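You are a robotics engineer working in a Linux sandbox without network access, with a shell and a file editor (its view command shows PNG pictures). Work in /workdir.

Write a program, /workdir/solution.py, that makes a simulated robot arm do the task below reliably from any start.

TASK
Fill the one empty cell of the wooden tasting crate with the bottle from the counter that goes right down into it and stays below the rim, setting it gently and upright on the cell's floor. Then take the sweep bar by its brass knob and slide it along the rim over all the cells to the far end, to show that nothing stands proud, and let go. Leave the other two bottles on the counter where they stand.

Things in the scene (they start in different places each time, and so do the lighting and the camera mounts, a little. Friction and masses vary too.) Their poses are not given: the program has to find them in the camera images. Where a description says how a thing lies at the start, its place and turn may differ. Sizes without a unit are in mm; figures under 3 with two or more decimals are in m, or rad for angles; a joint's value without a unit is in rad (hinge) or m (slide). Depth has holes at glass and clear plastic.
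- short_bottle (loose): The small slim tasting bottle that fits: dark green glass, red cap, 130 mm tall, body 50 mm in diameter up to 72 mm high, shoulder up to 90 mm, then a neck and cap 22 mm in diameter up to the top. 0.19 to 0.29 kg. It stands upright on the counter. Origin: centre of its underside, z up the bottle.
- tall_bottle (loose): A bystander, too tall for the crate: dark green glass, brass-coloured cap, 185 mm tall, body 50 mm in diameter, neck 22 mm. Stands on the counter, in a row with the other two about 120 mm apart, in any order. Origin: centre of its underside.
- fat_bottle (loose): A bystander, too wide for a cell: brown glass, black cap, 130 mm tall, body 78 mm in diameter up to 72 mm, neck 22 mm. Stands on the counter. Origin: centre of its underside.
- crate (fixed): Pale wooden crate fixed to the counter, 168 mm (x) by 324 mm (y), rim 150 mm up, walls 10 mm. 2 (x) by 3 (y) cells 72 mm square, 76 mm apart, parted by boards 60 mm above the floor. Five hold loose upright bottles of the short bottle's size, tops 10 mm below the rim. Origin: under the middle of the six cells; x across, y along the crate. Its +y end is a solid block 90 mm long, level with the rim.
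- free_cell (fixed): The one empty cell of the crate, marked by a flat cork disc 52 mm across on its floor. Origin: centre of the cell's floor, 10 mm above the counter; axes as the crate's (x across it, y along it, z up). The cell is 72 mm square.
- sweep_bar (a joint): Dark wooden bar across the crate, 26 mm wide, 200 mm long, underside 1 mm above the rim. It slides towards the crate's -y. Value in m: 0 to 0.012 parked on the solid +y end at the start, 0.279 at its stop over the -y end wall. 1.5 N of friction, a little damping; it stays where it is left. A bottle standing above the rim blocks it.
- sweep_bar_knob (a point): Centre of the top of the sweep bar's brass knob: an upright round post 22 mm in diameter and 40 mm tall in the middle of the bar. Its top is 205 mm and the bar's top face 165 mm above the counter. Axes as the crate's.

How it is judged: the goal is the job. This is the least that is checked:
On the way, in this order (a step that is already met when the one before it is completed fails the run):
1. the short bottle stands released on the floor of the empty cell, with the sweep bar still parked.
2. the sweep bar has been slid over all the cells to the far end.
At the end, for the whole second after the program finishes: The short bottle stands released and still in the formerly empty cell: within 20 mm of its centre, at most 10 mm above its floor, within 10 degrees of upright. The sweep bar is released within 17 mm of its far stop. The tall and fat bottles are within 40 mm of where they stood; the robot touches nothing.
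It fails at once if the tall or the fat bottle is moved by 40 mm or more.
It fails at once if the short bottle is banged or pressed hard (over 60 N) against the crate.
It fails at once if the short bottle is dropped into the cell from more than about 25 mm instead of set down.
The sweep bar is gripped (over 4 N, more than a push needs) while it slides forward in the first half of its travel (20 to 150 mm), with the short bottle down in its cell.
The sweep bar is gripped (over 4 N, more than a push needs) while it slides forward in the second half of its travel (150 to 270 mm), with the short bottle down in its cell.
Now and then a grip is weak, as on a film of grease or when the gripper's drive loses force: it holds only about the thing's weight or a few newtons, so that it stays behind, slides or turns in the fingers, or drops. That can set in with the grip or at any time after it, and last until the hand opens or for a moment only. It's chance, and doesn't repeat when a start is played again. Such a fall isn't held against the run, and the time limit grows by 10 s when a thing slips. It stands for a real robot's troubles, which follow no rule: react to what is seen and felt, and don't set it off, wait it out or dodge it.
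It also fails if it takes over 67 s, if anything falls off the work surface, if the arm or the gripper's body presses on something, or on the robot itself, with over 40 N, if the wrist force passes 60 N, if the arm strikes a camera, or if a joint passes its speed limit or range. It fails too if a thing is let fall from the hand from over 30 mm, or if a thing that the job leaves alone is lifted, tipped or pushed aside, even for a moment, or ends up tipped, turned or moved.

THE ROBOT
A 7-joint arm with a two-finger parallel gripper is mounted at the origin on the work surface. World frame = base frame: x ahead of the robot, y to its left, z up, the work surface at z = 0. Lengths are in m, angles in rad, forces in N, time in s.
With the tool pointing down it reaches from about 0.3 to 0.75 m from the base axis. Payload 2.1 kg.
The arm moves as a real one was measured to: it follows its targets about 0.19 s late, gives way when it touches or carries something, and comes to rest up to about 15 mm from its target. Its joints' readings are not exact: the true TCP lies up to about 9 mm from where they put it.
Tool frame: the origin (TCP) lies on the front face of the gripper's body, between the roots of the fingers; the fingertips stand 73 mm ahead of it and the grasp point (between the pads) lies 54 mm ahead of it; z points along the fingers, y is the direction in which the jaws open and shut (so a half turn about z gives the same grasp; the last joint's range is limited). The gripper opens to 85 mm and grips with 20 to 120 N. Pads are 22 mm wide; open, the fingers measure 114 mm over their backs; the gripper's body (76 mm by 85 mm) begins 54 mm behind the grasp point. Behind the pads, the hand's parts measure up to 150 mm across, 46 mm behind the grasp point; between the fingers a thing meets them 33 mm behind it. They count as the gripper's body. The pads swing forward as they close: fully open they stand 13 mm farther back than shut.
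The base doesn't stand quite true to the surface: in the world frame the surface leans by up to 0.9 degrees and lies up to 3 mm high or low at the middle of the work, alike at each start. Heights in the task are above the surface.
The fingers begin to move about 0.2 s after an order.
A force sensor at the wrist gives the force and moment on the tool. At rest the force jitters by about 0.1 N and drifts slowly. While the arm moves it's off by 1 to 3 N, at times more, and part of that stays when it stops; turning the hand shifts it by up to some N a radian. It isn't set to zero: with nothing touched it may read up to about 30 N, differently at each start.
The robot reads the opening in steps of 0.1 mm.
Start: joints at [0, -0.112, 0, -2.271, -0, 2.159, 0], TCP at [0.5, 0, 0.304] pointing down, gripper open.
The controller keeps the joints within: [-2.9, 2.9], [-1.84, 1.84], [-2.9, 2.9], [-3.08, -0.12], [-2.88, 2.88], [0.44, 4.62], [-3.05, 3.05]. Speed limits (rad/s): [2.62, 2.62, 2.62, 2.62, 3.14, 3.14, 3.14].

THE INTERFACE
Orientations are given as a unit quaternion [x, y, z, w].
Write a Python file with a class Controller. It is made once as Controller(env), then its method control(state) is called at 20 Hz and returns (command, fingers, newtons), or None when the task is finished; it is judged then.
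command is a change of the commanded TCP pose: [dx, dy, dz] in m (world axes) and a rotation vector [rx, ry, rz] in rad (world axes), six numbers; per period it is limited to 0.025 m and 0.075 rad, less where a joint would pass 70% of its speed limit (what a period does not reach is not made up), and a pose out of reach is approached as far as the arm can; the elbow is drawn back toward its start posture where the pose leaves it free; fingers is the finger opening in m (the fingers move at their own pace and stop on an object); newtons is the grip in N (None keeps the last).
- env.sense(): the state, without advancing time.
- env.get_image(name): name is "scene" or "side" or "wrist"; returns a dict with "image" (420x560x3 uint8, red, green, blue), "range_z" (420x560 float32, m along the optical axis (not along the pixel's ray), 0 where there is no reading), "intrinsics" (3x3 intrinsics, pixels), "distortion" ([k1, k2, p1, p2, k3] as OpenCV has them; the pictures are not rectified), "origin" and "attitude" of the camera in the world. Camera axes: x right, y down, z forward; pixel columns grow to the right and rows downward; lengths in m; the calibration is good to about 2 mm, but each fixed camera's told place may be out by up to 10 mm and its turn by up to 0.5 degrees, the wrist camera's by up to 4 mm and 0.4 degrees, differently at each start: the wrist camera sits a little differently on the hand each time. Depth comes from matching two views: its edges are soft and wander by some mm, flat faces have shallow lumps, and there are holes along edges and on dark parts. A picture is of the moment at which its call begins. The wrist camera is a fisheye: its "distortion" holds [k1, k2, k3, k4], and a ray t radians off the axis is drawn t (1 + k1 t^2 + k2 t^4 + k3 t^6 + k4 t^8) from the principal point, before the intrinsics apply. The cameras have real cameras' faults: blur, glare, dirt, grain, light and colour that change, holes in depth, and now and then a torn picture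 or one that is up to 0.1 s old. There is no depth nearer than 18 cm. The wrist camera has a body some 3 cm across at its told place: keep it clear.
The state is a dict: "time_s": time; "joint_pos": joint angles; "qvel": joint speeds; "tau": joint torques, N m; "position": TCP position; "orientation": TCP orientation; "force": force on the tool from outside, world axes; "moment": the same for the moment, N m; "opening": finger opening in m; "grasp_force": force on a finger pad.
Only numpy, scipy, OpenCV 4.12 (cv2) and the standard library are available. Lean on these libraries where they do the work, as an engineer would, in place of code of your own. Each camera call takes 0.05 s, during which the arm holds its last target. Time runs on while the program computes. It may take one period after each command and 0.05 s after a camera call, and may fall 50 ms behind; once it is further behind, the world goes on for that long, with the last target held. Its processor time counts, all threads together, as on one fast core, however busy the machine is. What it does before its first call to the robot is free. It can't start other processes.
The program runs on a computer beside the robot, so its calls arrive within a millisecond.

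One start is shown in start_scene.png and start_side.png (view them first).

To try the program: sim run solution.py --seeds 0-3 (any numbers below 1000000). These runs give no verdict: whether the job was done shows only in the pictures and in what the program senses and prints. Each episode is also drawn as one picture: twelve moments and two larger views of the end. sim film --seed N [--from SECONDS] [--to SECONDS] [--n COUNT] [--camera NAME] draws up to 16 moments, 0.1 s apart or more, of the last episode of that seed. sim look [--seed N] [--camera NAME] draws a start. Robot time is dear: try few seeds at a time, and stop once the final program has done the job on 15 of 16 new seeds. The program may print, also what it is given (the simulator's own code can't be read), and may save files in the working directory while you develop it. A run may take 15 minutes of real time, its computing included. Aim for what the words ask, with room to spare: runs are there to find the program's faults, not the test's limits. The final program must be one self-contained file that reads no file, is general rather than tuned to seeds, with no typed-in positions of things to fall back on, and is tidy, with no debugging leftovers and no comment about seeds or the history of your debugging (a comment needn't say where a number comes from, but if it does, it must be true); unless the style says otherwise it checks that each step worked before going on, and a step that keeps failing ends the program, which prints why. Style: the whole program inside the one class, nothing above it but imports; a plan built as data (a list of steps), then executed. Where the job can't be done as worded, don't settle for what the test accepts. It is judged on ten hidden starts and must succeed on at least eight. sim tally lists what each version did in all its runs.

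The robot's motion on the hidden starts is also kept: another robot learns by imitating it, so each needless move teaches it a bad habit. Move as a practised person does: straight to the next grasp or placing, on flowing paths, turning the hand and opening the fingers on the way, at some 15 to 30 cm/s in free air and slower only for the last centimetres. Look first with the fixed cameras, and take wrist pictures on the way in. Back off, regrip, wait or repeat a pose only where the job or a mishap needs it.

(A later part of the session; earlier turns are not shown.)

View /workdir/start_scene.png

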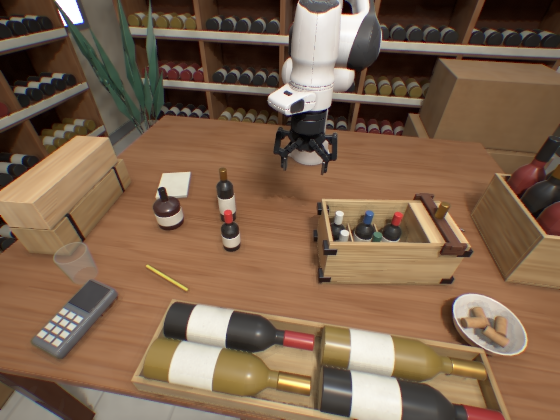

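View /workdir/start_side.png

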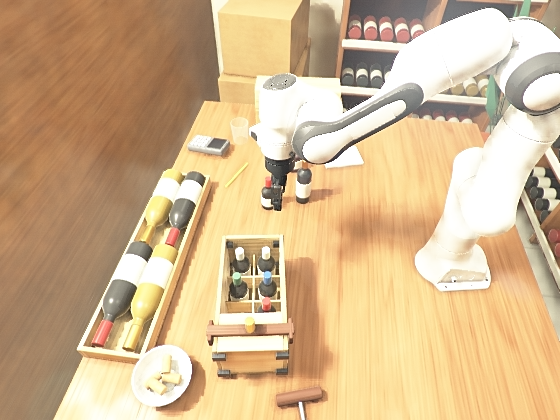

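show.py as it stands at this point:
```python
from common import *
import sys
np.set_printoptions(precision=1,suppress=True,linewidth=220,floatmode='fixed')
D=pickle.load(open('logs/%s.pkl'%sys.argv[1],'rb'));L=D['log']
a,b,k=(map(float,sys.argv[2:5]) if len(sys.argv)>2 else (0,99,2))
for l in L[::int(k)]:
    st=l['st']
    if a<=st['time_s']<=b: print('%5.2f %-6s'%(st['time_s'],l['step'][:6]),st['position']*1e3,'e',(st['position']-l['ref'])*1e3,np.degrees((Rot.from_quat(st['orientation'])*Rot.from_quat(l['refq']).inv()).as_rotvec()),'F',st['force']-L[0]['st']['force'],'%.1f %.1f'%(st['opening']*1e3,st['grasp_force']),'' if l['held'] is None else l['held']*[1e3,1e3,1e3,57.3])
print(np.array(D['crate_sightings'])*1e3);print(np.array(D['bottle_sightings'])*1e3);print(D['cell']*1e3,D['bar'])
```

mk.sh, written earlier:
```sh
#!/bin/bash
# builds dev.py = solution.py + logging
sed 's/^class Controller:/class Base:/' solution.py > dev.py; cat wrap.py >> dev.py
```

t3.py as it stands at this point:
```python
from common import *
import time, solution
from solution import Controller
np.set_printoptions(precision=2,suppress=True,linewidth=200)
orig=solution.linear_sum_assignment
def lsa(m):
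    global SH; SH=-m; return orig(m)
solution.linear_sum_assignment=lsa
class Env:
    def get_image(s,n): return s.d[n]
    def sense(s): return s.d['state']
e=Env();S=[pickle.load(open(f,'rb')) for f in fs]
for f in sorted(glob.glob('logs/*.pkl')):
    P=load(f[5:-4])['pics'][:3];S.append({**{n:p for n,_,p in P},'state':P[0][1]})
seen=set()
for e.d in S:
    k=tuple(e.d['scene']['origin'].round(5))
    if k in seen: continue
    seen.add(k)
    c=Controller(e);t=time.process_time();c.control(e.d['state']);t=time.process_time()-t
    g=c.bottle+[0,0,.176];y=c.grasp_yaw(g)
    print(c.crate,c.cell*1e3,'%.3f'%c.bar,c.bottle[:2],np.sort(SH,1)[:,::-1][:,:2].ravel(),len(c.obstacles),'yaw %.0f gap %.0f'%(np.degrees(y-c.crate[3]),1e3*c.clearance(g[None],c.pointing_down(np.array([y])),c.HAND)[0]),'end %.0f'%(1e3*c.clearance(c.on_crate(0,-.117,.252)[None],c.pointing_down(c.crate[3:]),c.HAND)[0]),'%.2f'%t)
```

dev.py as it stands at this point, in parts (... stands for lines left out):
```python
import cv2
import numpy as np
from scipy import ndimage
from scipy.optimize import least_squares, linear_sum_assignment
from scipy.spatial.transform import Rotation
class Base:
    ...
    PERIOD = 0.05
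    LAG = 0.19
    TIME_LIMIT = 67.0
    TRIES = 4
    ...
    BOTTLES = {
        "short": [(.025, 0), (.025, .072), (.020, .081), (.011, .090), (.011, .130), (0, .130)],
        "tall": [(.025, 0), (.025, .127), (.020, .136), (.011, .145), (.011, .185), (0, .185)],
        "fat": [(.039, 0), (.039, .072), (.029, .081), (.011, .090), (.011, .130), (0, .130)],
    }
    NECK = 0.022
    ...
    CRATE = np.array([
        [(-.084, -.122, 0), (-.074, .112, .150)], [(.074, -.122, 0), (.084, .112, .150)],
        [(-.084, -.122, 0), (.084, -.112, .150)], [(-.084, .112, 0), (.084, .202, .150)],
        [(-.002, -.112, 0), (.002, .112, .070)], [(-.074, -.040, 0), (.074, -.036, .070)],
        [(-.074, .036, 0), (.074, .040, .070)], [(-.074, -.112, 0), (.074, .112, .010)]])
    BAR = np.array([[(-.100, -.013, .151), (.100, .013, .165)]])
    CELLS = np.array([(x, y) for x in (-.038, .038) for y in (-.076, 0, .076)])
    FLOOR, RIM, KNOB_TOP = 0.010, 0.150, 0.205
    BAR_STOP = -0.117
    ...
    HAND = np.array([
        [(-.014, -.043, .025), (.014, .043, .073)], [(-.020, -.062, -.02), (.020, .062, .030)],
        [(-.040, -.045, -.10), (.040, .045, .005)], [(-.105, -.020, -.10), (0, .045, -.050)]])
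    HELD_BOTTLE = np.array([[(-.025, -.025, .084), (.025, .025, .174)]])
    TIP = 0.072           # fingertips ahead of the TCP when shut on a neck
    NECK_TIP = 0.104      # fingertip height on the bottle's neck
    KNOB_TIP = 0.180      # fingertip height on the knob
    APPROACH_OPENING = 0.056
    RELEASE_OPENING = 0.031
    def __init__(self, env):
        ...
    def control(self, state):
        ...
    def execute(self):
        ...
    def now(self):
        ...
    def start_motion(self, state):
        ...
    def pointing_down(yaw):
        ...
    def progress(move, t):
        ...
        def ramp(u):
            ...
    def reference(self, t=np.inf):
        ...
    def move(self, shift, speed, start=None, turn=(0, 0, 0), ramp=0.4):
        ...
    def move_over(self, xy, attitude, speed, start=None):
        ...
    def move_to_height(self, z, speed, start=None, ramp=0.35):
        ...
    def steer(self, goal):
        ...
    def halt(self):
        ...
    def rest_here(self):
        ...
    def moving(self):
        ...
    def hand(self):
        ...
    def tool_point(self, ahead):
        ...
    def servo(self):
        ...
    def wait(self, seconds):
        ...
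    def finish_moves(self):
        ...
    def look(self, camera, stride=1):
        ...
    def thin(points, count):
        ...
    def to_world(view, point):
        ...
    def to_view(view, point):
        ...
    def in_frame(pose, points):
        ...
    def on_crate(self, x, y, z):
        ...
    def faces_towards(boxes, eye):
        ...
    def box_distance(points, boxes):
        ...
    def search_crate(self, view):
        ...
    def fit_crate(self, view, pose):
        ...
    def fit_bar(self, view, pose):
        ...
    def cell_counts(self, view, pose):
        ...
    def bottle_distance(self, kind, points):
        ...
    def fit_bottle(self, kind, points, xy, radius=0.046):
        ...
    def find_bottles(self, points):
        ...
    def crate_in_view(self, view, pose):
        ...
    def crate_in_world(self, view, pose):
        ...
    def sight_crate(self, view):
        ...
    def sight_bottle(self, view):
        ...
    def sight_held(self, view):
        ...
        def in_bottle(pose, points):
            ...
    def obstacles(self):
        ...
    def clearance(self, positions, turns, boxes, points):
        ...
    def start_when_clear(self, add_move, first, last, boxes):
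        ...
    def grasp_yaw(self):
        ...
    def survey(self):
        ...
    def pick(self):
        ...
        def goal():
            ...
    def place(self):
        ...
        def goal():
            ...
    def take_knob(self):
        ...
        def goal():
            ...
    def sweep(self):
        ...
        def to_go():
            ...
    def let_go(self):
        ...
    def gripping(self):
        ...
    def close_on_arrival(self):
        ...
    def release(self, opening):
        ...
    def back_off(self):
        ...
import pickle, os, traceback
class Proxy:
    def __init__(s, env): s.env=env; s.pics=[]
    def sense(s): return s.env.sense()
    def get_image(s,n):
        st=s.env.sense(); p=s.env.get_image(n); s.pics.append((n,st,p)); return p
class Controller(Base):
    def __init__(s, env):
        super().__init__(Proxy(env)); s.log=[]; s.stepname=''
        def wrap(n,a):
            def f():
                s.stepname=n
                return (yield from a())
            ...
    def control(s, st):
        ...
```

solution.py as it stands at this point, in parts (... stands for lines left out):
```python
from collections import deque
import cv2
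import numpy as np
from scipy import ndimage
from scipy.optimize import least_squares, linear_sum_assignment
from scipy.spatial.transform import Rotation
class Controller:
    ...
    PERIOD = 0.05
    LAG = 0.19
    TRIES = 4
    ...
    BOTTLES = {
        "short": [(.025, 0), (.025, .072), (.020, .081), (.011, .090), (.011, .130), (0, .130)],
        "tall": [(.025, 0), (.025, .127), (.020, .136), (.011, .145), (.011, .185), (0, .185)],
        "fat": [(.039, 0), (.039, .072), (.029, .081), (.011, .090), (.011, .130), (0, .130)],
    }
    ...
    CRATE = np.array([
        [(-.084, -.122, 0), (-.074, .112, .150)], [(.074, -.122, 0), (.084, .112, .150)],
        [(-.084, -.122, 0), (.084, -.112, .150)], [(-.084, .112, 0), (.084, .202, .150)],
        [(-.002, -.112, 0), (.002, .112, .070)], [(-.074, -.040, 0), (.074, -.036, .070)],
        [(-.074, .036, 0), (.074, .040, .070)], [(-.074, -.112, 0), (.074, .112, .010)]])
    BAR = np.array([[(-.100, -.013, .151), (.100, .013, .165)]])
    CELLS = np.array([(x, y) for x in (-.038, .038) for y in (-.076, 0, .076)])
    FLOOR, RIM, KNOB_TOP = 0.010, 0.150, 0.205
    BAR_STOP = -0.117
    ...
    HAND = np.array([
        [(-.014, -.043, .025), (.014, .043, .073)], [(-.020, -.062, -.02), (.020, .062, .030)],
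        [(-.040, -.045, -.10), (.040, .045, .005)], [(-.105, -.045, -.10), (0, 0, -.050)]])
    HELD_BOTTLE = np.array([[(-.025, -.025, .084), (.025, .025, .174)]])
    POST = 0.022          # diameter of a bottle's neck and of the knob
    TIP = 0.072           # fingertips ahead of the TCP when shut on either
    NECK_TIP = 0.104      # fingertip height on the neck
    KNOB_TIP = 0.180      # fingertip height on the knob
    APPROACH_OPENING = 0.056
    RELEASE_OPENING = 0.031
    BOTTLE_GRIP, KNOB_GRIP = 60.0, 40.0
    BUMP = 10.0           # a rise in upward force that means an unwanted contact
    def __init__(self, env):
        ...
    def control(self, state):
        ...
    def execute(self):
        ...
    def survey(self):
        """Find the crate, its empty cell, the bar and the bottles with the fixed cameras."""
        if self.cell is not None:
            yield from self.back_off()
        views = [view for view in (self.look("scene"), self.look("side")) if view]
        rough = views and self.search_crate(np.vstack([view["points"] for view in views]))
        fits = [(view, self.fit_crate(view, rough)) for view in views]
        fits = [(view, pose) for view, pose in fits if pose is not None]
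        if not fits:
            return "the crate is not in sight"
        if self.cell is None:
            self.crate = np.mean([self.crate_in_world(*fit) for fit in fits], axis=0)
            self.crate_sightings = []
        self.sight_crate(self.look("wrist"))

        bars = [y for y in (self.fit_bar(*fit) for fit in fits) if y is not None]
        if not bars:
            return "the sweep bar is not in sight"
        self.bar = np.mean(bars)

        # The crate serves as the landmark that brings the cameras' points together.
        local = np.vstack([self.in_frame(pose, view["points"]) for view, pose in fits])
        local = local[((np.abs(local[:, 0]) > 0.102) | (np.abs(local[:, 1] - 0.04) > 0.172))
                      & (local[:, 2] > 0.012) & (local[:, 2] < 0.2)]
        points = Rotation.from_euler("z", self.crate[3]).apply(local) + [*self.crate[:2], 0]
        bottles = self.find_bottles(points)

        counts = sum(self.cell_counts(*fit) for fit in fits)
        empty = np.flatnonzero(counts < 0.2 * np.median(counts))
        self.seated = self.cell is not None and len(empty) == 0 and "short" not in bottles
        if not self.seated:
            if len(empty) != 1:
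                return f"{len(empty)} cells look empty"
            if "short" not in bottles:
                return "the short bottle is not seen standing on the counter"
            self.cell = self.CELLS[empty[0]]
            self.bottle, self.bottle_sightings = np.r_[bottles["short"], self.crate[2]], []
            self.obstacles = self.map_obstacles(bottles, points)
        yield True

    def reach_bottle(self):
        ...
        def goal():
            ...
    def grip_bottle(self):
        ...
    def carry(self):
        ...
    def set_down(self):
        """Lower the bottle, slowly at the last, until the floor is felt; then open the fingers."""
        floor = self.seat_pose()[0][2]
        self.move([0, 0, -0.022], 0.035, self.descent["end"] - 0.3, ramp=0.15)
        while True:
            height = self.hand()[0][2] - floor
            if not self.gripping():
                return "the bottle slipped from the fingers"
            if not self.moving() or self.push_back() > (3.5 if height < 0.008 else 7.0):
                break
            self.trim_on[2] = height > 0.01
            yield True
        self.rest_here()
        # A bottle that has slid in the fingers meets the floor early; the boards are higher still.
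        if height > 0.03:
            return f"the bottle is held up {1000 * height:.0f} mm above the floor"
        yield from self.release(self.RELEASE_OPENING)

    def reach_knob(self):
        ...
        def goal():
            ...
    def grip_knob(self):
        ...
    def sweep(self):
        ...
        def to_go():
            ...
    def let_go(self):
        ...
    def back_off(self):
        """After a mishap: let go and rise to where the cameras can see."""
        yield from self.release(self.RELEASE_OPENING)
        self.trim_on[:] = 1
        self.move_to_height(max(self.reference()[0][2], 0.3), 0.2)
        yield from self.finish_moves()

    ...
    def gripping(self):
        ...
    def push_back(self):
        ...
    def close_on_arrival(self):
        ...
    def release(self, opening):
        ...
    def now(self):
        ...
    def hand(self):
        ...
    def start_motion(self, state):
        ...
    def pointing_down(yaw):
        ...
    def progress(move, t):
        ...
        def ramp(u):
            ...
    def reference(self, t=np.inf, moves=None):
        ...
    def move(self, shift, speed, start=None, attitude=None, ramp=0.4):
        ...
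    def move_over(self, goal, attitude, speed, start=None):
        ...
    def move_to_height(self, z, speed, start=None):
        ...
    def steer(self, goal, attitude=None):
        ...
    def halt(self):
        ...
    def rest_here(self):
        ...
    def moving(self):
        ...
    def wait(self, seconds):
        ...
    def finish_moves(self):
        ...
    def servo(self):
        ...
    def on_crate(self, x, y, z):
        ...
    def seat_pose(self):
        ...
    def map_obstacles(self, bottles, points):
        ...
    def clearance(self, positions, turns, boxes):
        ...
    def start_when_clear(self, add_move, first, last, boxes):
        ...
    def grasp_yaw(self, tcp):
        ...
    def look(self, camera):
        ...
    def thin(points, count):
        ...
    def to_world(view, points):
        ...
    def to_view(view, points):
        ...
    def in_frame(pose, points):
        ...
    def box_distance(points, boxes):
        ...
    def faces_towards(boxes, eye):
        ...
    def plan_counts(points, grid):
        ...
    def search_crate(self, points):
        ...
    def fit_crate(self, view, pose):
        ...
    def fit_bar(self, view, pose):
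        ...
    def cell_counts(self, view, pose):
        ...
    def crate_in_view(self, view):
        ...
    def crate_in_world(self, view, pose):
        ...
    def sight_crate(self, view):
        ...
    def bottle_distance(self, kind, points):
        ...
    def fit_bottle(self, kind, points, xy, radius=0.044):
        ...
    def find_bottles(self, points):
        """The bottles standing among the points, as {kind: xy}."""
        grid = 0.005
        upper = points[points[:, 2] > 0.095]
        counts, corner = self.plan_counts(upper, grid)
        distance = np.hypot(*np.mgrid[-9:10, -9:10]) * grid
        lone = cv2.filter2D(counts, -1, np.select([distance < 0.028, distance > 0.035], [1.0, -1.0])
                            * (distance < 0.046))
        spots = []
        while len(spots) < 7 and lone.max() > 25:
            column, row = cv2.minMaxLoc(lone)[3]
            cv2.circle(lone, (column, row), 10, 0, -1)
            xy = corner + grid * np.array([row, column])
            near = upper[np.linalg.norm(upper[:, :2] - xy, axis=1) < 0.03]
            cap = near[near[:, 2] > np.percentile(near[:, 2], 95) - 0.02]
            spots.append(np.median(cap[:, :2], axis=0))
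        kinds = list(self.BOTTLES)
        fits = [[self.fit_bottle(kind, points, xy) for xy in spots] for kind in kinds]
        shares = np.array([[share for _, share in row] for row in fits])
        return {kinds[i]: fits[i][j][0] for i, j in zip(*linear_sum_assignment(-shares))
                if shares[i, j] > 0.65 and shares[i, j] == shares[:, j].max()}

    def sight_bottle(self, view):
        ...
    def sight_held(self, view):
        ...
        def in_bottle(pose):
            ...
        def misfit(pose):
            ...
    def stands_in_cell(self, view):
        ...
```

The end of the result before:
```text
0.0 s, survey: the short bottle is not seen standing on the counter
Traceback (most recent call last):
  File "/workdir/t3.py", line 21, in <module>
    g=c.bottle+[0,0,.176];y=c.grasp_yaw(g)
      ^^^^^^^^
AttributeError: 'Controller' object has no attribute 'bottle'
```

```bash
cd /workdir; sed -i 's/^    g=c.bottle/    if not hasattr(c,"bottle"): print(c.crate,SH);continue\n&/' t3.py; OMP_NUM_THREADS=1 python3 t3.py
```

```text
0.0 s, survey: the short bottle is not seen standing on the counter
[ 0.55  0.03  0.   -0.46] [[0.19 0.15 0.15 0.13 0.37 0.14 0.13]
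 [0.36 0.24 0.24 0.31 0.95 0.22 0.23]
 [0.22 0.16 0.12 0.11 0.2  0.14 0.1 ]]
0.0 s, survey: the short bottle is not seen standing on the counter
[0.63 0.03 0.   0.01] [[0.18 0.13 0.16 0.13 0.36 0.15 0.14]
 [0.37 0.31 0.26 0.27 0.96 0.19 0.26]
 [0.23 0.12 0.17 0.11 0.19 0.12 0.11]]
0.0 s, survey: the short bottle is not seen standing on the counter
[0.5  0.18 0.   0.44] [[0.17 0.14 0.16 0.34 0.13 0.12 0.13]
 [0.4  0.24 0.29 0.93 0.31 0.19 0.21]
 [0.18 0.13 0.11 0.22 0.13 0.15 0.13]]
0.0 s, survey: the short bottle is not seen standing on the counter
[ 0.47  0.03  0.   -0.4 ] [[0.14 0.23 0.14 0.38 0.14 0.13 0.16]
 [0.3  0.42 0.24 0.92 0.27 0.22 0.23]
 [0.11 0.21 0.15 0.22 0.1  0.14 0.13]]
0.0 s, survey: the short bottle is not seen standing on the counter
[0.55 0.25 0.   0.1 ] [[0.19 0.35 0.14 0.13 0.17 0.12 0.14]
 [0.25 0.92 0.26 0.26 0.22 0.22 0.23]
 [0.15 0.22 0.15 0.13 0.17 0.15 0.14]]
0.0 s, survey: the short bottle is not seen standing on the counter
[ 0.47  0.05  0.   -0.11] [[0.18 0.13 0.14 0.15 0.37 0.14 0.13]
 [0.38 0.26 0.3  0.31 0.95 0.23 0.25]
 [0.18 0.13 0.12 0.11 0.23 0.14 0.11]]
0.0 s, survey: the short bottle is not seen standing on the counter
[0.53 0.19 0.   0.09] [[0.19 0.17 0.12 0.16 0.4  0.15 0.13]
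 [0.41 0.23 0.29 0.3  0.96 0.22 0.19]
 [0.2  0.15 0.11 0.14 0.25 0.14 0.14]]
0.0 s, survey: the short bottle is not seen standing on the counter
[ 0.57  0.07 -0.   -0.16] [[0.15 0.17 0.27 0.15 0.15 0.14 0.15]
 [0.44 0.25 0.96 0.27 0.3  0.22 0.26]
 [0.14 0.18 0.21 0.13 0.13 0.13 0.13]]
0.0 s, survey: the short bottle is not seen standing on the counter
[ 0.6   0.14 -0.01  0.21] [[0.21 0.16 0.14 0.15 0.39 0.15 0.16]
 [0.38 0.23 0.28 0.31 0.9  0.21 0.22]
 [0.21 0.16 0.12 0.12 0.24 0.14 0.15]]
0.0 s, survey: the short bottle is not seen standing on the counter
[ 0.58  0.05  0.   -0.49] [[0.21 0.16 0.13 0.37 0.15 0.14 0.14]
 [0.39 0.24 0.27 0.94 0.31 0.17 0.23]
 [0.22 0.14 0.12 0.22 0.13 0.15 0.13]]
0.0 s, survey: the short bottle is not seen standing on the counter
[0.52 0.12 0.   0.14] [[0.23 0.15 0.17 0.14 0.34 0.14 0.14]
 [0.39 0.3  0.24 0.31 0.95 0.21 0.29]
 [0.24 0.13 0.16 0.12 0.24 0.12 0.11]]
0.0 s, survey: the short bottle is not seen standing on the counter
[ 0.56  0.1   0.   -0.11] [[0.21 0.16 0.15 0.38 0.16 0.15 0.13]
 [0.39 0.24 0.3  0.95 0.28 0.22 0.22]
 [0.21 0.14 0.11 0.25 0.15 0.16 0.12]]
0.0 s, survey: the short bottle is not seen standing on the counter
[ 0.5   0.25 -0.    0.13] [[0.24 0.15 0.14 0.14 0.44 0.16 0.12]
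 [0.4  0.27 0.24 0.29 0.94 0.22 0.21]
 [0.22 0.13 0.13 0.12 0.24 0.14 0.15]]
0.0 s, survey: the short bottle is not seen standing on the counter
[ 0.6   0.13  0.   -0.28] [[0.14 0.16 0.14 0.37 0.13 0.14 0.16]
 [0.44 0.25 0.32 0.92 0.32 0.21 0.2 ]
 [0.12 0.17 0.12 0.21 0.12 0.13 0.15]]
0.0 s, survey: the short bottle is not seen standing on the counter
[0.55 0.1  0.   0.23] [[0.19 0.16 0.14 0.37 0.15 0.12 0.13]
 [0.39 0.23 0.3  0.96 0.26 0.23 0.25]
 [0.18 0.14 0.12 0.2  0.11 0.14 0.14]]
0.0 s, survey: the short bottle is not seen standing on the counter
[ 0.51  0.1   0.01 -0.36] [[0.17 0.17 0.15 0.15 0.36 0.15 0.14]
 [0.41 0.23 0.34 0.3  0.97 0.21 0.2 ]
 [0.15 0.15 0.12 0.13 0.24 0.13 0.12]]
```

```bash
cd /workdir; python3 - <<'E'
s=open('solution.py').read()
a=s.index("        distance = np.hypot(*np.mgrid");b=s.index("            column, row = cv2.minMaxLoc(lone)")
s=s[:a]+'''        # A bottle's top is a clump of points with empty space around it.
        distance = np.hypot(*np.mgrid[-10:11, -10:11]) * grid
        clump = cv2.filter2D(counts, -1, np.float32(distance < 0.028))
        around = cv2.filter2D(counts, -1, np.float32((distance > 0.033) & (distance < 0.052)))
        lone = clump / (around + 20)
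        spots = []
        while len(spots) < 7 and lone.max() > 1.2:
'''+s[b:]
open('solution.py','w').write(s)
E
OMP_NUM_THREADS=1 python3 t3.py
```

```text
[ 0.55  0.03  0.   -0.46] [38. 76.] 0.160 [ 0.46 -0.35] [0.89 0.47 0.95 0.65 0.89 0.58] 184 yaw 0 gap 38 end 29 0.48
[0.63 0.03 0.   0.01] [38.  0.] 0.156 [ 0.58 -0.33] [0.94 0.51 0.96 0.6  0.93 0.62] 184 yaw 60 gap 29 end 29 0.46
[0.5  0.18 0.   0.44] [-38.   0.] 0.160 [ 0.56 -0.05] [0.93 0.52 0.93 0.58 0.95 0.56] 184 yaw 0 gap 46 end 29 0.47
[ 0.47  0.03  0.   -0.4 ] [ 38. -76.] 0.160 [ 0.59 -0.32] [0.93 0.45 0.92 0.6  0.9  0.6 ] 184 yaw 0 gap 65 end 29 0.47
[0.55 0.25 0.   0.1 ] [-38.   0.] 0.156 [ 0.44 -0.36] [0.88 0.54 0.92 0.65 0.93 0.56] 184 yaw -10 gap 30 end 29 0.47
[ 0.47  0.05  0.   -0.11] [-38.   0.] 0.152 [ 0.44 -0.31] [0.89 0.48 0.95 0.6  0.93 0.53] 184 yaw 0 gap 33 end 29 0.45
[0.53 0.19 0.   0.09] [38.  0.] 0.162 [ 0.47 -0.15] [0.89 0.43 0.96 0.57 0.93 0.49] 184 yaw 0 gap 32 end 29 0.46
[ 0.57  0.07 -0.   -0.16] [-38. -76.] 0.153 [ 0.52 -0.28] [0.91 0.45 0.96 0.58 0.93 0.56] 184 yaw 0 gap 40 end 29 0.45
[ 0.6   0.14 -0.01  0.21] [38.  0.] 0.155 [ 0.44 -0.07] [0.93 0.45 0.9  0.59 0.94 0.53] 184 yaw 0 gap 81 end 29 0.46
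[ 0.58  0.05  0.   -0.49] [-38. -76.] 0.159 [ 0.51 -0.44] [0.94 0.43 0.94 0.64 0.91 0.64] 184 yaw 0 gap 117 end 29 0.46
[0.52 0.12 0.   0.14] [38.  0.] 0.157 [ 0.41 -0.22] [0.88 0.51 0.96 0.55 0.97 0.48] 184 yaw 0 gap 60 end 29 0.47
[ 0.56  0.1   0.   -0.11] [-38.  76.] 0.152 [ 0.53 -0.28] [0.92 0.53 0.95 0.58 0.94 0.65] 184 yaw -40 gap 25 end 29 0.46
[ 0.5   0.25 -0.    0.13] [38. 76.] 0.155 [ 0.59 -0.02] [0.96 0.56 0.94 0.61 0.92 0.53] 184 yaw 0 gap 95 end 29 0.45
[ 0.6   0.13  0.   -0.28] [ 38. -76.] 0.156 [ 0.58 -0.34] [0.97 0.44 0.92 0.62 0.96 0.59] 184 yaw 0 gap 41 end 29 0.47
[0.55 0.1  0.   0.23] [ 38. -76.] 0.153 [ 0.62 -0.2 ] [0.95 0.5  0.96 0.6  0.93 0.55] 184 yaw 0 gap 78 end 29 0.45
[ 0.51  0.1   0.01 -0.36] [38. 76.] 0.152 [ 0.47 -0.33] [0.89 0.45 0.97 0.63 0.93 0.54] 184 yaw 50 gap 27 end 29 0.47
```

```bash
cd /workdir; python3 - <<'E'
s=open('solution.py').read()
s=s.replace("counts < 0.2 * np.median","counts < 0.1 * np.median")
s=s.replace('''see."""
        yield from self.release(self.RELEASE_OPENING)''','''see."""
        yield from self.release(max(self.opening, self.RELEASE_OPENING))''')
open('solution.py','w').write(s)
E
./mk.sh; sed 's/^class Controller(Base)/class Logged(Base)/' dev.py > fault.py; cat >> fault.py <<'E'
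class Controller(Logged):
    NECK_TIP=0.118
    n=0; t0=None
    def grip_bottle(s):
        r=yield from super().grip_bottle(); s.held[2]-=.014; print('told',s.held); return r
    def set_down(s):
        print('held',s.held); r=yield from super().set_down(); s.n+=1; return r
    def seat_pose(s):
        p,a=super().seat_pose()
        return (p+(s.on_crate(-.016*np.sign(s.cell[0]),0,0)-s.on_crate(0,0,0)) if s.n==0 else p),a
    def control(s,st):
        if s.stepname=='sweep':
            if s.t0 is None: s.t0=st['time_s']
            if .8<st['time_s']-s.t0<1.0: st=dict(st,grasp_force=2.)
        return super().control(st)
E
sim run fault.py --seeds 16
```

```text
seed 16: ran (17.03 s, 0.73 s of it while the program computed)
  peaks (forces smoothed over 0.04 s; joint_speed as a share of its limit): {'wrist_N': 10.58, 'joint_speed': 0.27}
  printed:
    told [-1.39605181e-04 -1.17229308e-03  1.74540561e-01  0.00000000e+00]
    held [-1.05938931e-04  1.69525144e-04  1.88653119e-01 -3.14682620e-03]
    5.8 s, set down: the bottle is held up 60 mm above the floor
    held [ 1.32997465e-04  3.62105389e-04  1.88665037e-01 -1.86423887e-04]
    12.0 s, sweep: the grip on the knob gave way
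    Done after 15.5 s.
    log logs/4803.pkl
seed 16 drawn, picture: /workdir/pics/film_30_16.png
1 run
```

View /workdir/pics/film_30_16.png

```bash
cd /workdir; python3 show.py 4803 5 14.5 2 | cut -c1-150; sim tally | tail -2
```

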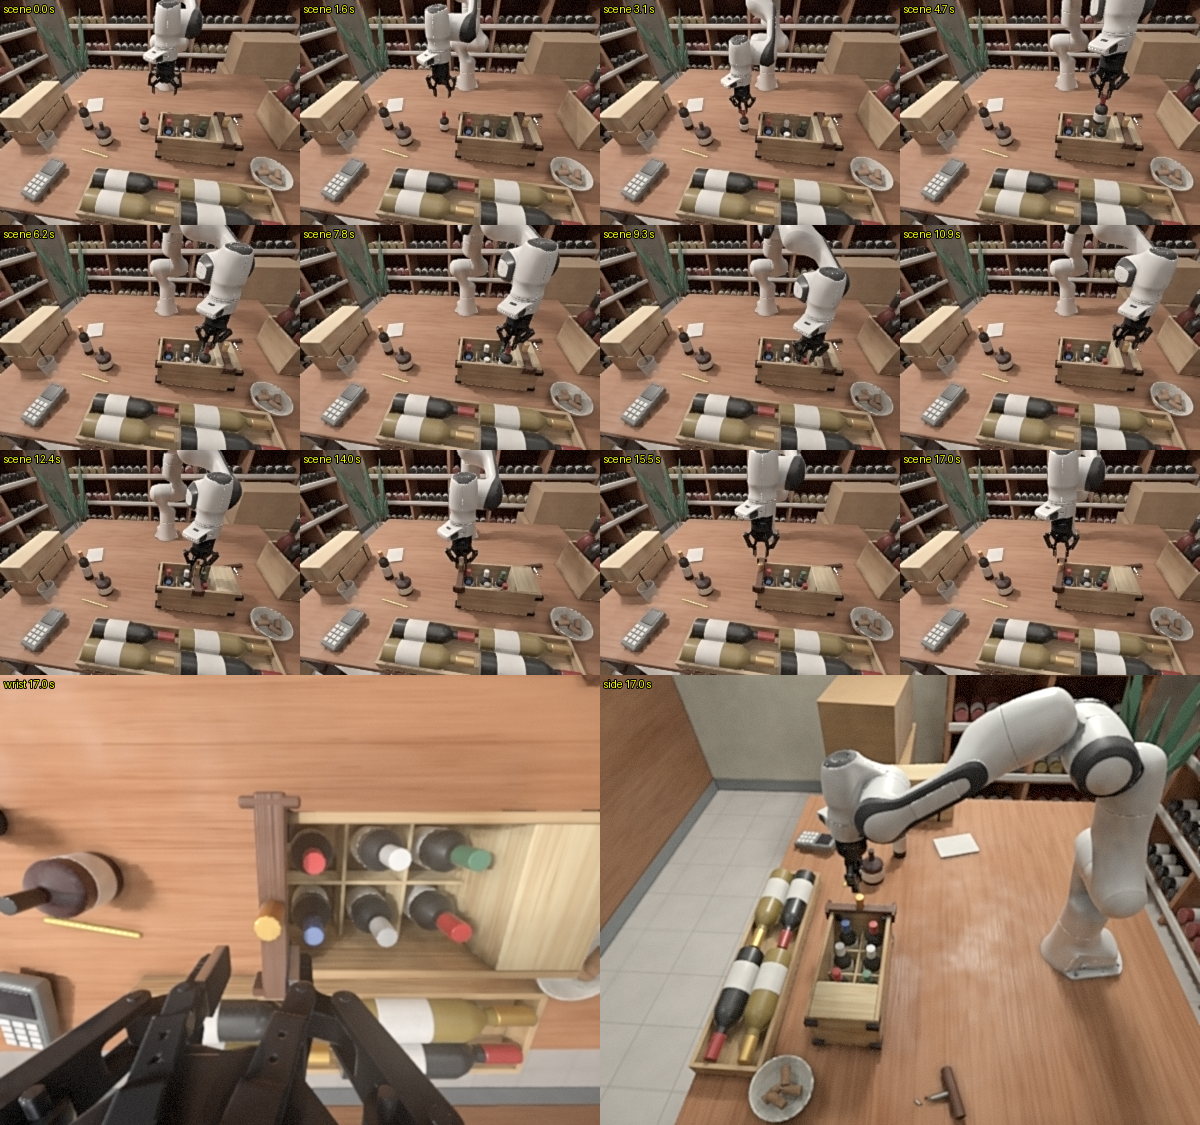

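```text
 5.03 carry  [624.5 187.8 371.2] e [2.6 4.4 0.4] [0.5 0.1 0.1] F [ 0.8  0.9 -1.7] 18.5 58.7 [  0.1   0.2 188.6  -0.2]
 5.17 carry  [626.2 186.5 357.4] e [3.4 3.0 2.4] [ 0.1  1.1 -0.0] F [-0.0 -0.0 -1.7] 18.5 58.7 [  0.2   0.2 188.6  -0.1]
 5.28 carry  [627.9 184.8 345.2] e [4.5 1.4 5.2] [ 0.0  1.4 -0.1] F [-0.2 -0.0 -2.1] 18.5 58.7 [ -0.3   0.3 188.7  -0.2]
 5.42 carry  [629.2 183.0 320.3] e [ 5.2 -0.1  3.1] [ 0.1  1.1 -0.3] F [-0.5  0.1 -2.8] 18.5 58.7 [ -0.3   0.3 188.7  -0.2]
 5.58 set do [628.4 182.5 294.1] e [ 3.7 -0.4 -0.5] [ 0.1  0.8 -0.2] F [ 0.0 -0.1 -3.0] 18.5 58.7 [ -0.1   0.2 188.7  -0.2]
 5.67 set do [626.9 182.7 278.4] e [ 2.1 -0.2 -1.2] [ 0.0  0.8 -0.1] F [-0.2  0.3 -2.5] 18.5 58.7 [ -0.1   0.2 188.7  -0.2]
 5.78 set do [625.7 183.1 263.3] e [0.0 0.0 0.0] [ 0.0  0.5 -0.0] F [-2.7 -0.6 20.6] 18.5 62.9 [ -0.1   0.2 188.7  -0.2]
 5.88 carry  [630.1 183.5 261.9] e [ 4.3  0.3 -1.3] [ 0.2 -0.9  0.0] F [ 0.8 -0.3  8.0] 18.5 59.9 [ -0.1   0.2 188.7  -0.2]
 5.97 carry  [630.1 183.5 262.5] e [ 4.3  0.4 -0.8] [ 0.1 -1.0  0.0] F [-0.8  0.2  0.5] 18.5 59.0 [ -0.1   0.2 188.7  -0.2]
 6.08 carry  [628.8 183.9 263.0] e [ 3.1  0.8 -0.6] [-0.0 -0.7  0.1] F [-0.5  0.2 -1.5] 18.5 58.8 [ -0.1   0.2 188.7  -0.2]
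 6.22 carry  [626.7 183.5 268.9] e [ 1.0  0.4 -6.3] [-0.4 -0.3  0.1] F [-0.2 -0.1 -3.9] 18.5 58.7 [ -2.8   0.4 188.8  -1.3]
 6.33 carry  [626.5 182.7 281.2] e [  0.8  -0.4 -13.2] [-0.6 -0.1  0.1] F [ 0.1 -0.0 -4.6] 18.5 58.7 [ -0.2   0.6 188.7  -0.3]
 6.47 carry  [628.1 181.4 317.5] e [  1.6  -1.8 -11.3] [-0.9 -0.2 -0.1] F [ 0.6 -1.1 -2.2] 18.5 58.7 [ -0.2   0.6 188.7  -0.3]
 6.62 carry  [629.2 180.9 356.8] e [-0.6 -2.4 -3.4] [-0.8 -0.7 -0.4] F [-0.3 -0.4 -1.4] 18.5 58.7 [  0.3   0.3 188.7   0.2]
 6.72 carry  [629.6 181.3 374.0] e [-1.5 -1.9  3.1] [-0.6 -0.9 -0.5] F [-1.0  0.4 -0.7] 18.5 58.7 [  0.1   0.2 188.7   0.0]
 6.88 carry  [630.6 181.7 382.2] e [-4.6 -1.4  8.9] [-0.4 -0.7 -0.6] F [-0.4 -0.1 -1.7] 18.5 58.7 [  0.1   0.2 188.7   0.0]
 7.03 carry  [633.9 181.5 378.1] e [-5.1 -1.3  4.6] [-0.3 -0.3 -0.5] F [-0.0  0.3 -2.5] 18.5 58.7 [ -0.3   0.3 188.8  -0.3]
 7.12 carry  [636.6 181.6 372.7] e [-3.5 -1.3  0.5] [-0.3  0.1 -0.5] F [ 0.1  0.3 -1.9] 18.5 58.7 [  0.3   0.4 188.7  -0.0]
 7.28 carry  [637.8 181.6 360.2] e [-2.7 -1.3  0.1] [-0.5  1.1 -0.3] F [-0.7 -0.4 -2.9] 18.5 58.7 [  0.3   0.4 188.7  -0.0]
 7.42 carry  [642.1 183.6 342.7] e [1.4 0.6 4.5] [-0.3  0.9 -0.1] F [ 0.7 -0.2 -2.1] 18.5 58.7 [ -0.4   0.4 188.8  -0.3]
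 7.53 carry  [643.6 184.6 327.7] e [3.2 1.6 4.6] [-0.2  0.7 -0.0] F [-0.7 -1.0 -1.2] 18.5 58.7 [  0.1   0.4 188.7  -0.0]
 7.67 set do [643.2 184.9 301.0] e [2.9 1.8 0.4] [-0.1  0.5  0.0] F [ 0.0  0.5 -3.0] 18.5 58.7 [  0.1   0.4 188.7  -0.0]
 7.78 set do [642.1 184.2 284.3] e [ 1.2  1.3 -1.4] [-0.0  0.4  0.1] F [ 0.6 -0.5 -3.2] 18.5 58.7 [  0.1   0.4 188.7  -0.0]
 7.88 set do [640.8 183.4 268.1] e [-0.1  0.4 -2.6] [-0.0  0.4  0.1] F [ 0.0 -0.7 -2.6] 18.5 58.7 [  0.1   0.4 188.7  -0.0]
 7.97 set do [639.7 182.6 253.1] e [-0.9 -0.3 -2.4] [0.0 0.3 0.1] F [-0.3 -0.4 -2.9] 18.5 58.7 [  0.1   0.4 188.7  -0.0]
 8.07 set do [639.0 182.3 239.4] e [-1.5 -0.6 -1.1] [0.0 0.2 0.1] F [ 0.1 -0.1 -3.1] 18.5 58.7 [  0.1   0.4 188.7  -0.0]
 8.18 set do [638.8 182.3 226.8] e [-1.7 -0.6  0.3] [0.1 0.2 0.1] F [-0.1 -0.5 -2.6] 18.5 58.7 [  0.1   0.4 188.7  -0.0]
 8.28 set do [638.8 182.4 216.1] e [-1.7 -0.4  1.0] [0.1 0.2 0.1] F [-0.4 -0.0 -3.4] 18.5 58.7 [  0.1   0.4 188.7  -0.0]
 8.38 set do [639.1 182.6 208.6] e [-1.4 -0.3 -0.4] [0.1 0.2 0.1] F [ 0.0 -0.2 -2.8] 18.5 58.7 [  0.1   0.4 188.7  -0.0]
 8.47 set do [639.7 182.8 204.2] e [-0.8 -0.1 -1.2] [0.0 0.2 0.1] F [-0.4  0.3 -3.2] 18.5 58.7 [  0.1   0.4 188.7  -0.0]
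 8.57 set do [640.5 183.0 204.1] e [-0.0  0.1  2.1] [ 0.1 -0.1  0.1] F [-0.6 -0.1 -0.5] 18.5 58.9 [  0.1   0.4 188.7  -0.0]
 8.68 set do [640.7 183.1 204.0] e [ 0.1  0.0 -0.0] [ 0.0 -0.1  0.1] F [-0.9 -0.1  1.7] 18.5 59.0 [  0.1   0.4 188.7  -0.0]
 8.78 set do [640.7 183.2 204.1] e [0.2 0.1 0.0] [ 0.0 -0.2  0.1] F [-0.7 -0.1  0.1] 18.5 59.0 [  0.1   0.4 188.7  -0.0]
 8.88 set do [640.7 183.2 204.1] e [0.2 0.2 0.0] [ 0.0 -0.2  0.1] F [-0.2  0.1 -0.3] 24.4 0.2 [  0.1   0.4 188.7  -0.0]
 8.97 reach  [640.9 183.3 204.4] e [0.3 0.2 0.4] [ 0.0 -0.2  0.1] F [ 0.1 -0.1 -0.0] 31.0 0.0 [  0.1   0.4 188.7  -0.0]
 9.07 reach  [641.0 183.1 204.4] e [0.4 0.1 0.4] [ 0.0 -0.2  0.1] F [-0.0  0.0 -0.0] 31.0 0.0 [  0.1   0.4 188.7  -0.0]
 9.18 reach  [641.3 183.1 204.9] e [0.8 0.0 0.6] [ 0.0 -0.3  0.0] F [-0.2 -0.0 -0.5] 31.0 0.0 [  0.1   0.4 188.7  -0.0]
 9.28 reach  [642.9 183.4 208.4] e [ 2.3  0.3 -0.6] [ 0.1 -0.6 -0.0] F [-0.3 -0.5 -1.7] 31.0 0.0 [  0.1   0.4 188.7  -0.0]
 9.38 reach  [644.8 183.8 218.1] e [ 4.2  0.8 -3.9] [ 0.2 -1.0 -0.1] F [-0.2  0.1 -1.5] 31.0 0.0 [  0.1   0.4 188.7  -0.0]
 9.47 reach  [645.2 183.9 235.0] e [ 4.6  0.8 -6.0] [ 0.2 -1.0 -0.1] F [ 0.9 -0.1 -1.0] 31.0 0.0 [  0.1   0.4 188.7  -0.0]
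 9.57 reach  [644.4 184.3 257.6] e [ 3.9  1.1 -3.5] [ 0.1 -0.8 -0.1] F [ 0.5  0.1 -0.0] 31.0 0.0 [  0.1   0.4 188.7  -0.0]
 9.72 reach  [639.7 190.2 291.0] e [ 3.0 -0.6  2.3] [ 0.2 -0.8  0.3] F [-0.2 -0.1  0.7] 31.0 0.0 [  0.1   0.4 188.7  -0.0]
 9.88 reach  [629.1 209.1 307.9] e [ 3.3 -4.1  6.9] [ 0.3 -0.7  0.7] F [ 0.9 -1.0  1.3] 36.9 0.0 [  0.1   0.4 188.7  -0.0]
 9.97 reach  [621.1 228.2 309.7] e [ 4.5 -3.4  8.1] [ 0.3 -0.6  0.8] F [0.6 0.3 0.6] 51.7 0.0 [  0.1   0.4 188.7  -0.0]
10.12 reach  [607.5 256.0 305.8] e [1.0 3.8 4.2] [ 0.3 -0.1  0.7] F [-0.4  1.6 -0.3] 56.1 0.0 [  0.1   0.4 188.7  -0.0]
10.22 grip k [601.5 264.4 302.3] e [-2.4  7.0  1.6] [0.1 0.3 0.6] F [-1.0  1.2 -0.1] 56.1 0.0 [  0.1   0.4 188.7  -0.0]
10.32 grip k [598.1 264.2 297.3] e [-5.4  6.1  1.4] [-0.1  0.9  0.4] F [-0.2  0.0  0.6] 56.1 0.0 [  0.1   0.4 188.7  -0.0]
10.43 grip k [597.4 261.4 290.4] e [-5.9  3.2  3.6] [-0.2  1.0  0.2] F [-0.9  0.4  0.2] 56.1 0.0 [  0.1   0.4 188.7  -0.0]
10.53 grip k [598.3 259.0 280.9] e [-4.9  0.7  5.1] [-0.2  0.8 -0.0] F [ 0.1 -0.3  0.2] 56.1 0.0 [  0.1   0.4 188.7  -0.0]
10.62 grip k [599.2 257.5 269.7] e [-4.0 -0.8  4.1] [-0.1  0.7 -0.2] F [-0.0 -0.9  0.1] 56.1 0.0 [  0.1   0.4 188.7  -0.0]
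10.72 grip k [599.9 257.2 260.1] e [-3.3 -1.1  1.2] [-0.1  0.6 -0.3] F [ 0.1 -0.0 -0.5] 56.1 0.0 [  0.1   0.4 188.7  -0.0]
10.82 grip k [600.7 257.6 254.7] e [-2.5 -0.7 -2.0] [-0.1  0.6 -0.3] F [-0.4  0.2 -0.3] 56.1 0.0 [  0.1   0.4 188.7  -0.0]
10.93 grip k [601.4 257.9 253.6] e [-1.8 -0.4 -3.0] [ 0.0  0.5 -0.3] F [-0.3  0.2 -0.1] 56.1 0.0 [  0.1   0.4 188.7  -0.0]
11.03 grip k [602.0 258.1 253.9] e [-1.3 -0.2 -2.8] [ 0.1  0.4 -0.3] F [-0.3 -0.1 -0.1] 42.8 0.0 [  0.1   0.4 188.7  -0.0]
11.12 grip k [602.3 258.1 254.0] e [-1.0 -0.1 -2.6] [ 0.1  0.3 -0.3] F [-0.1 -0.1  0.2] 27.7 0.0 [  0.1   0.4 188.7  -0.0]
11.22 sweep  [602.5 258.5 254.5] e [-0.0  0.0  0.1] [ 0.1  0.2 -0.2] F [-1.2  0.5 -3.0] 20.7 40.1 [  0.1   0.4 188.7  -0.0]
11.32 sweep  [602.4 258.5 254.4] e [-0.0  0.0  0.1] [ 0.1  0.2 -0.2] F [-0.9  0.3 -0.4] 20.7 40.2 [  0.1   0.4 188.7  -0.0]
11.43 sweep  [602.5 258.4 254.4] e [-0.0  0.1  0.1] [ 0.1  0.2 -0.3] F [-1.0  1.5 -0.1] 20.7 40.3 [  0.1   0.4 188.7  -0.0]
11.53 sweep  [602.5 257.6 254.4] e [0.0 2.4 0.0] [ 0.1  0.2 -0.3] F [-2.9  2.3  1.9] 20.7 40.6 [  0.1   0.4 188.7  -0.0]
11.62 sweep  [602.6 252.7 254.3] e [-0.1  6.7  0.0] [-0.1  0.3 -0.4] F [-3.0  3.0  1.4] 20.7 40.6 [  0.1   0.4 188.7  -0.0]
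11.72 sweep  [602.6 241.7 254.3] e [-0.2 10.5 -0.0] [-0.2  0.4 -0.4] F [-3.8  3.0  1.8] 20.7 40.7 [  0.1   0.4 188.7  -0.0]
11.82 sweep  [602.7 225.1 254.2] e [-0.4 10.9 -0.1] [-0.2  0.6 -0.4] F [-4.5  2.9  2.0] 20.7 40.8 [  0.1   0.4 188.7  -0.0]
11.93 sweep  [602.6 205.6 254.1] e [-0.7  8.3 -0.3] [-0.2  0.8 -0.5] F [-4.9  3.2  1.6] 20.7 40.7 [  0.1   0.4 188.7  -0.0]
12.03 sweep  [602.5 185.7 253.9] e [-1.1  5.4 -0.4] [-0.2  1.0 -0.5] F [-5.0  3.1  1.1] 20.7 2.0 [  0.1   0.4 188.7  -0.0]
12.12 grip k [602.3 166.5 253.8] e [-1.5  3.2 -0.5] [-0.2  1.0 -0.5] F [-4.6  1.4  0.8] 20.7 40.7 [  0.1   0.4 188.7  -0.0]
12.22 grip k [602.0 152.0 253.7] e [-2.0  4.0 -0.6] [-0.2  1.0 -0.6] F [-3.9  0.6  1.2] 20.7 40.6 [  0.1   0.4 188.7  -0.0]
12.32 grip k [602.2 146.1 253.4] e [-1.8 -1.9 -1.0] [-0.2  0.8 -0.7] F [-0.3 -0.9  0.4] 26.7 0.0 [  0.1   0.4 188.7  -0.0]
12.43 grip k [603.7 144.7 253.5] e [-0.3 -3.3 -0.8] [-0.2  0.4 -0.9] F [-0.2 -0.4  0.2] 31.0 0.0 [  0.1   0.4 188.7  -0.0]
12.53 grip k [604.2 144.8 253.8] e [ 0.2 -3.2 -0.6] [-0.1  0.3 -0.9] F [ 0.0 -0.4  0.2] 31.0 0.0 [  0.1   0.4 188.7  -0.0]
12.62 grip k [604.4 144.9 253.8] e [ 0.4 -3.1 -0.5] [-0.1  0.3 -0.9] F [-0.8  2.1  0.5] 25.1 1.1 [  0.1   0.4 188.7  -0.0]
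12.72 sweep  [604.4 145.1 254.1] e [ 0.0 -0.0 -0.0] [-0.1  0.2 -0.9] F [-1.0  0.3  0.9] 20.7 40.2 [  0.1   0.4 188.7  -0.0]
12.82 sweep  [604.4 145.1 254.1] e [ 0.0 -0.0 -0.0] [-0.1  0.2 -0.9] F [-0.9  0.3  0.7] 20.7 40.2 [  0.1   0.4 188.7  -0.0]
12.93 sweep  [604.4 144.9 254.1] e [ 0.0  0.1 -0.1] [-0.1  0.2 -0.9] F [-1.3  1.9  1.1] 20.7 40.3 [  0.1   0.4 188.7  -0.0]
13.03 sweep  [604.5 143.3 254.1] e [ 0.0  1.5 -0.1] [-0.1  0.2 -0.8] F [-2.2  2.2  1.3] 20.7 40.3 [  0.1   0.4 188.7  -0.0]
13.12 sweep  [604.5 136.5 254.0] e [-0.1  3.8 -0.1] [-0.2  0.3 -0.8] F [-3.2  3.4  1.4] 20.7 40.4 [  0.1   0.4 188.7  -0.0]
13.22 sweep  [604.5 123.0 253.9] e [-0.3  5.2 -0.2] [-0.2  0.4 -0.7] F [-3.0  3.2  1.3] 20.7 40.4 [  0.1   0.4 188.7  -0.0]
13.32 sweep  [604.4 104.8 253.8] e [-0.6  3.9 -0.3] [-0.2  0.6 -0.8] F [-4.0  2.8  0.8] 20.7 40.4 [  0.1   0.4 188.7  -0.0]
13.43 sweep  [604.3  84.7 253.7] e [-1.0  0.8 -0.4] [-0.2  0.8 -0.8] F [-3.4  2.3  0.3] 20.7 40.4 [  0.1   0.4 188.7  -0.0]
13.53 sweep  [604.1  65.0 253.6] e [-1.4 -1.9 -0.5] [-0.2  0.8 -0.8] F [-2.3  2.2  0.7] 20.7 40.3 [  0.1   0.4 188.7  -0.0]
13.62 sweep  [603.8  46.5 253.5] e [-1.9 -3.4 -0.6] [-0.2  0.8 -0.9] F [-3.6  1.5  0.9] 20.7 40.3 [  0.1   0.4 188.7  -0.0]
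13.72 sweep  [603.6  29.4 253.4] e [-2.4 -3.5 -0.7] [-0.2  0.9 -0.9] F [-2.7  1.6  1.1] 20.7 40.3 [  0.1   0.4 188.7  -0.0]
13.82 sweep  [603.4  14.1 253.3] e [-2.8 -2.7 -0.8] [-0.2  0.9 -0.9] F [-2.1  1.6  0.9] 20.7 40.3 [  0.1   0.4 188.7  -0.0]
13.93 sweep  [603.2   1.6 253.3] e [-3.2 -2.3 -0.9] [-0.2  0.9 -0.9] F [-2.1  0.8  1.3] 20.7 40.3 [  0.1   0.4 188.7  -0.0]
14.03 sweep  [603.1  -7.0 253.2] e [-3.4 -1.9 -0.9] [-0.2  0.9 -0.9] F [-2.8  1.4  0.2] 20.7 40.3 [  0.1   0.4 188.7  -0.0]
14.12 sweep  [603.1  -8.2 253.2] e [-3.5  1.7 -0.9] [ 0.1  0.9 -0.8] F [-2.4  3.8  0.9] 20.7 40.4 [  0.1   0.4 188.7  -0.0]
14.22 sweep  [603.1  -8.3 253.2] e [-3.6  5.6 -0.9] [ 0.1  0.9 -0.8] F [-2.2  5.7  0.7] 20.7 40.4 [  0.1   0.4 188.7  -0.0]
14.32 let go [603.1  -8.5 253.2] e [-0.0 -0.1 -0.0] [ 0.2  0.9 -0.7] F [-2.4  7.5  0.9] 20.7 40.5 [  0.1   0.4 188.7  -0.0]
14.43 let go [602.9  -8.2 253.2] e [-0.1  0.2 -0.0] [ 0.3  0.8 -0.7] F [-1.4  1.9  1.2] 20.7 40.5 [  0.1   0.4 188.7  -0.0]
[[602.2 109.6   5.1  12.0]
 [603.5 109.0   5.2  13.2]
 [604.8 108.8   4.8  11.1]
 [605.8 108.4   4.6  11.0]
 [605.7 108.4   4.6  13.9]
 [605.6 108.5   4.5  13.5]
 [605.3 108.1   4.5  11.7]
 [605.3 107.9   4.9  11.8]
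 [605.4 108.2   4.8  13.3]
 [605.4 108.2   4.5  16.1]
 [605.8 108.2   4.7  13.1]
 [605.6 108.1   4.7  15.8]
 [605.6 108.1   4.5  12.3]
 [605.4 107.8   4.6  12.1]
 [605.0 107.7   4.7  11.9]
 [605.4 108.0   4.6  15.2]
 [606.4 108.7   4.8  14.1]]
[[ 503.3 -101.3    3.5]
 [ 503.2 -101.5    3.5]
 [ 502.4 -101.7    3.6]
 [ 501.5 -101.9    3.6]
 [ 500.6 -102.2    3.6]
 [ 500.1 -102.4    3.6]
 [ 500.0 -102.5    3.5]]
[38.0 76.0] 0.1502405433129484
version 6, fault.py: 1 runs, on seeds 16; peak wrist force 11 N, highest fall 0 mm, largest shift of a thing to be left alone 0 mm
The program as it stands hasn't run.
```

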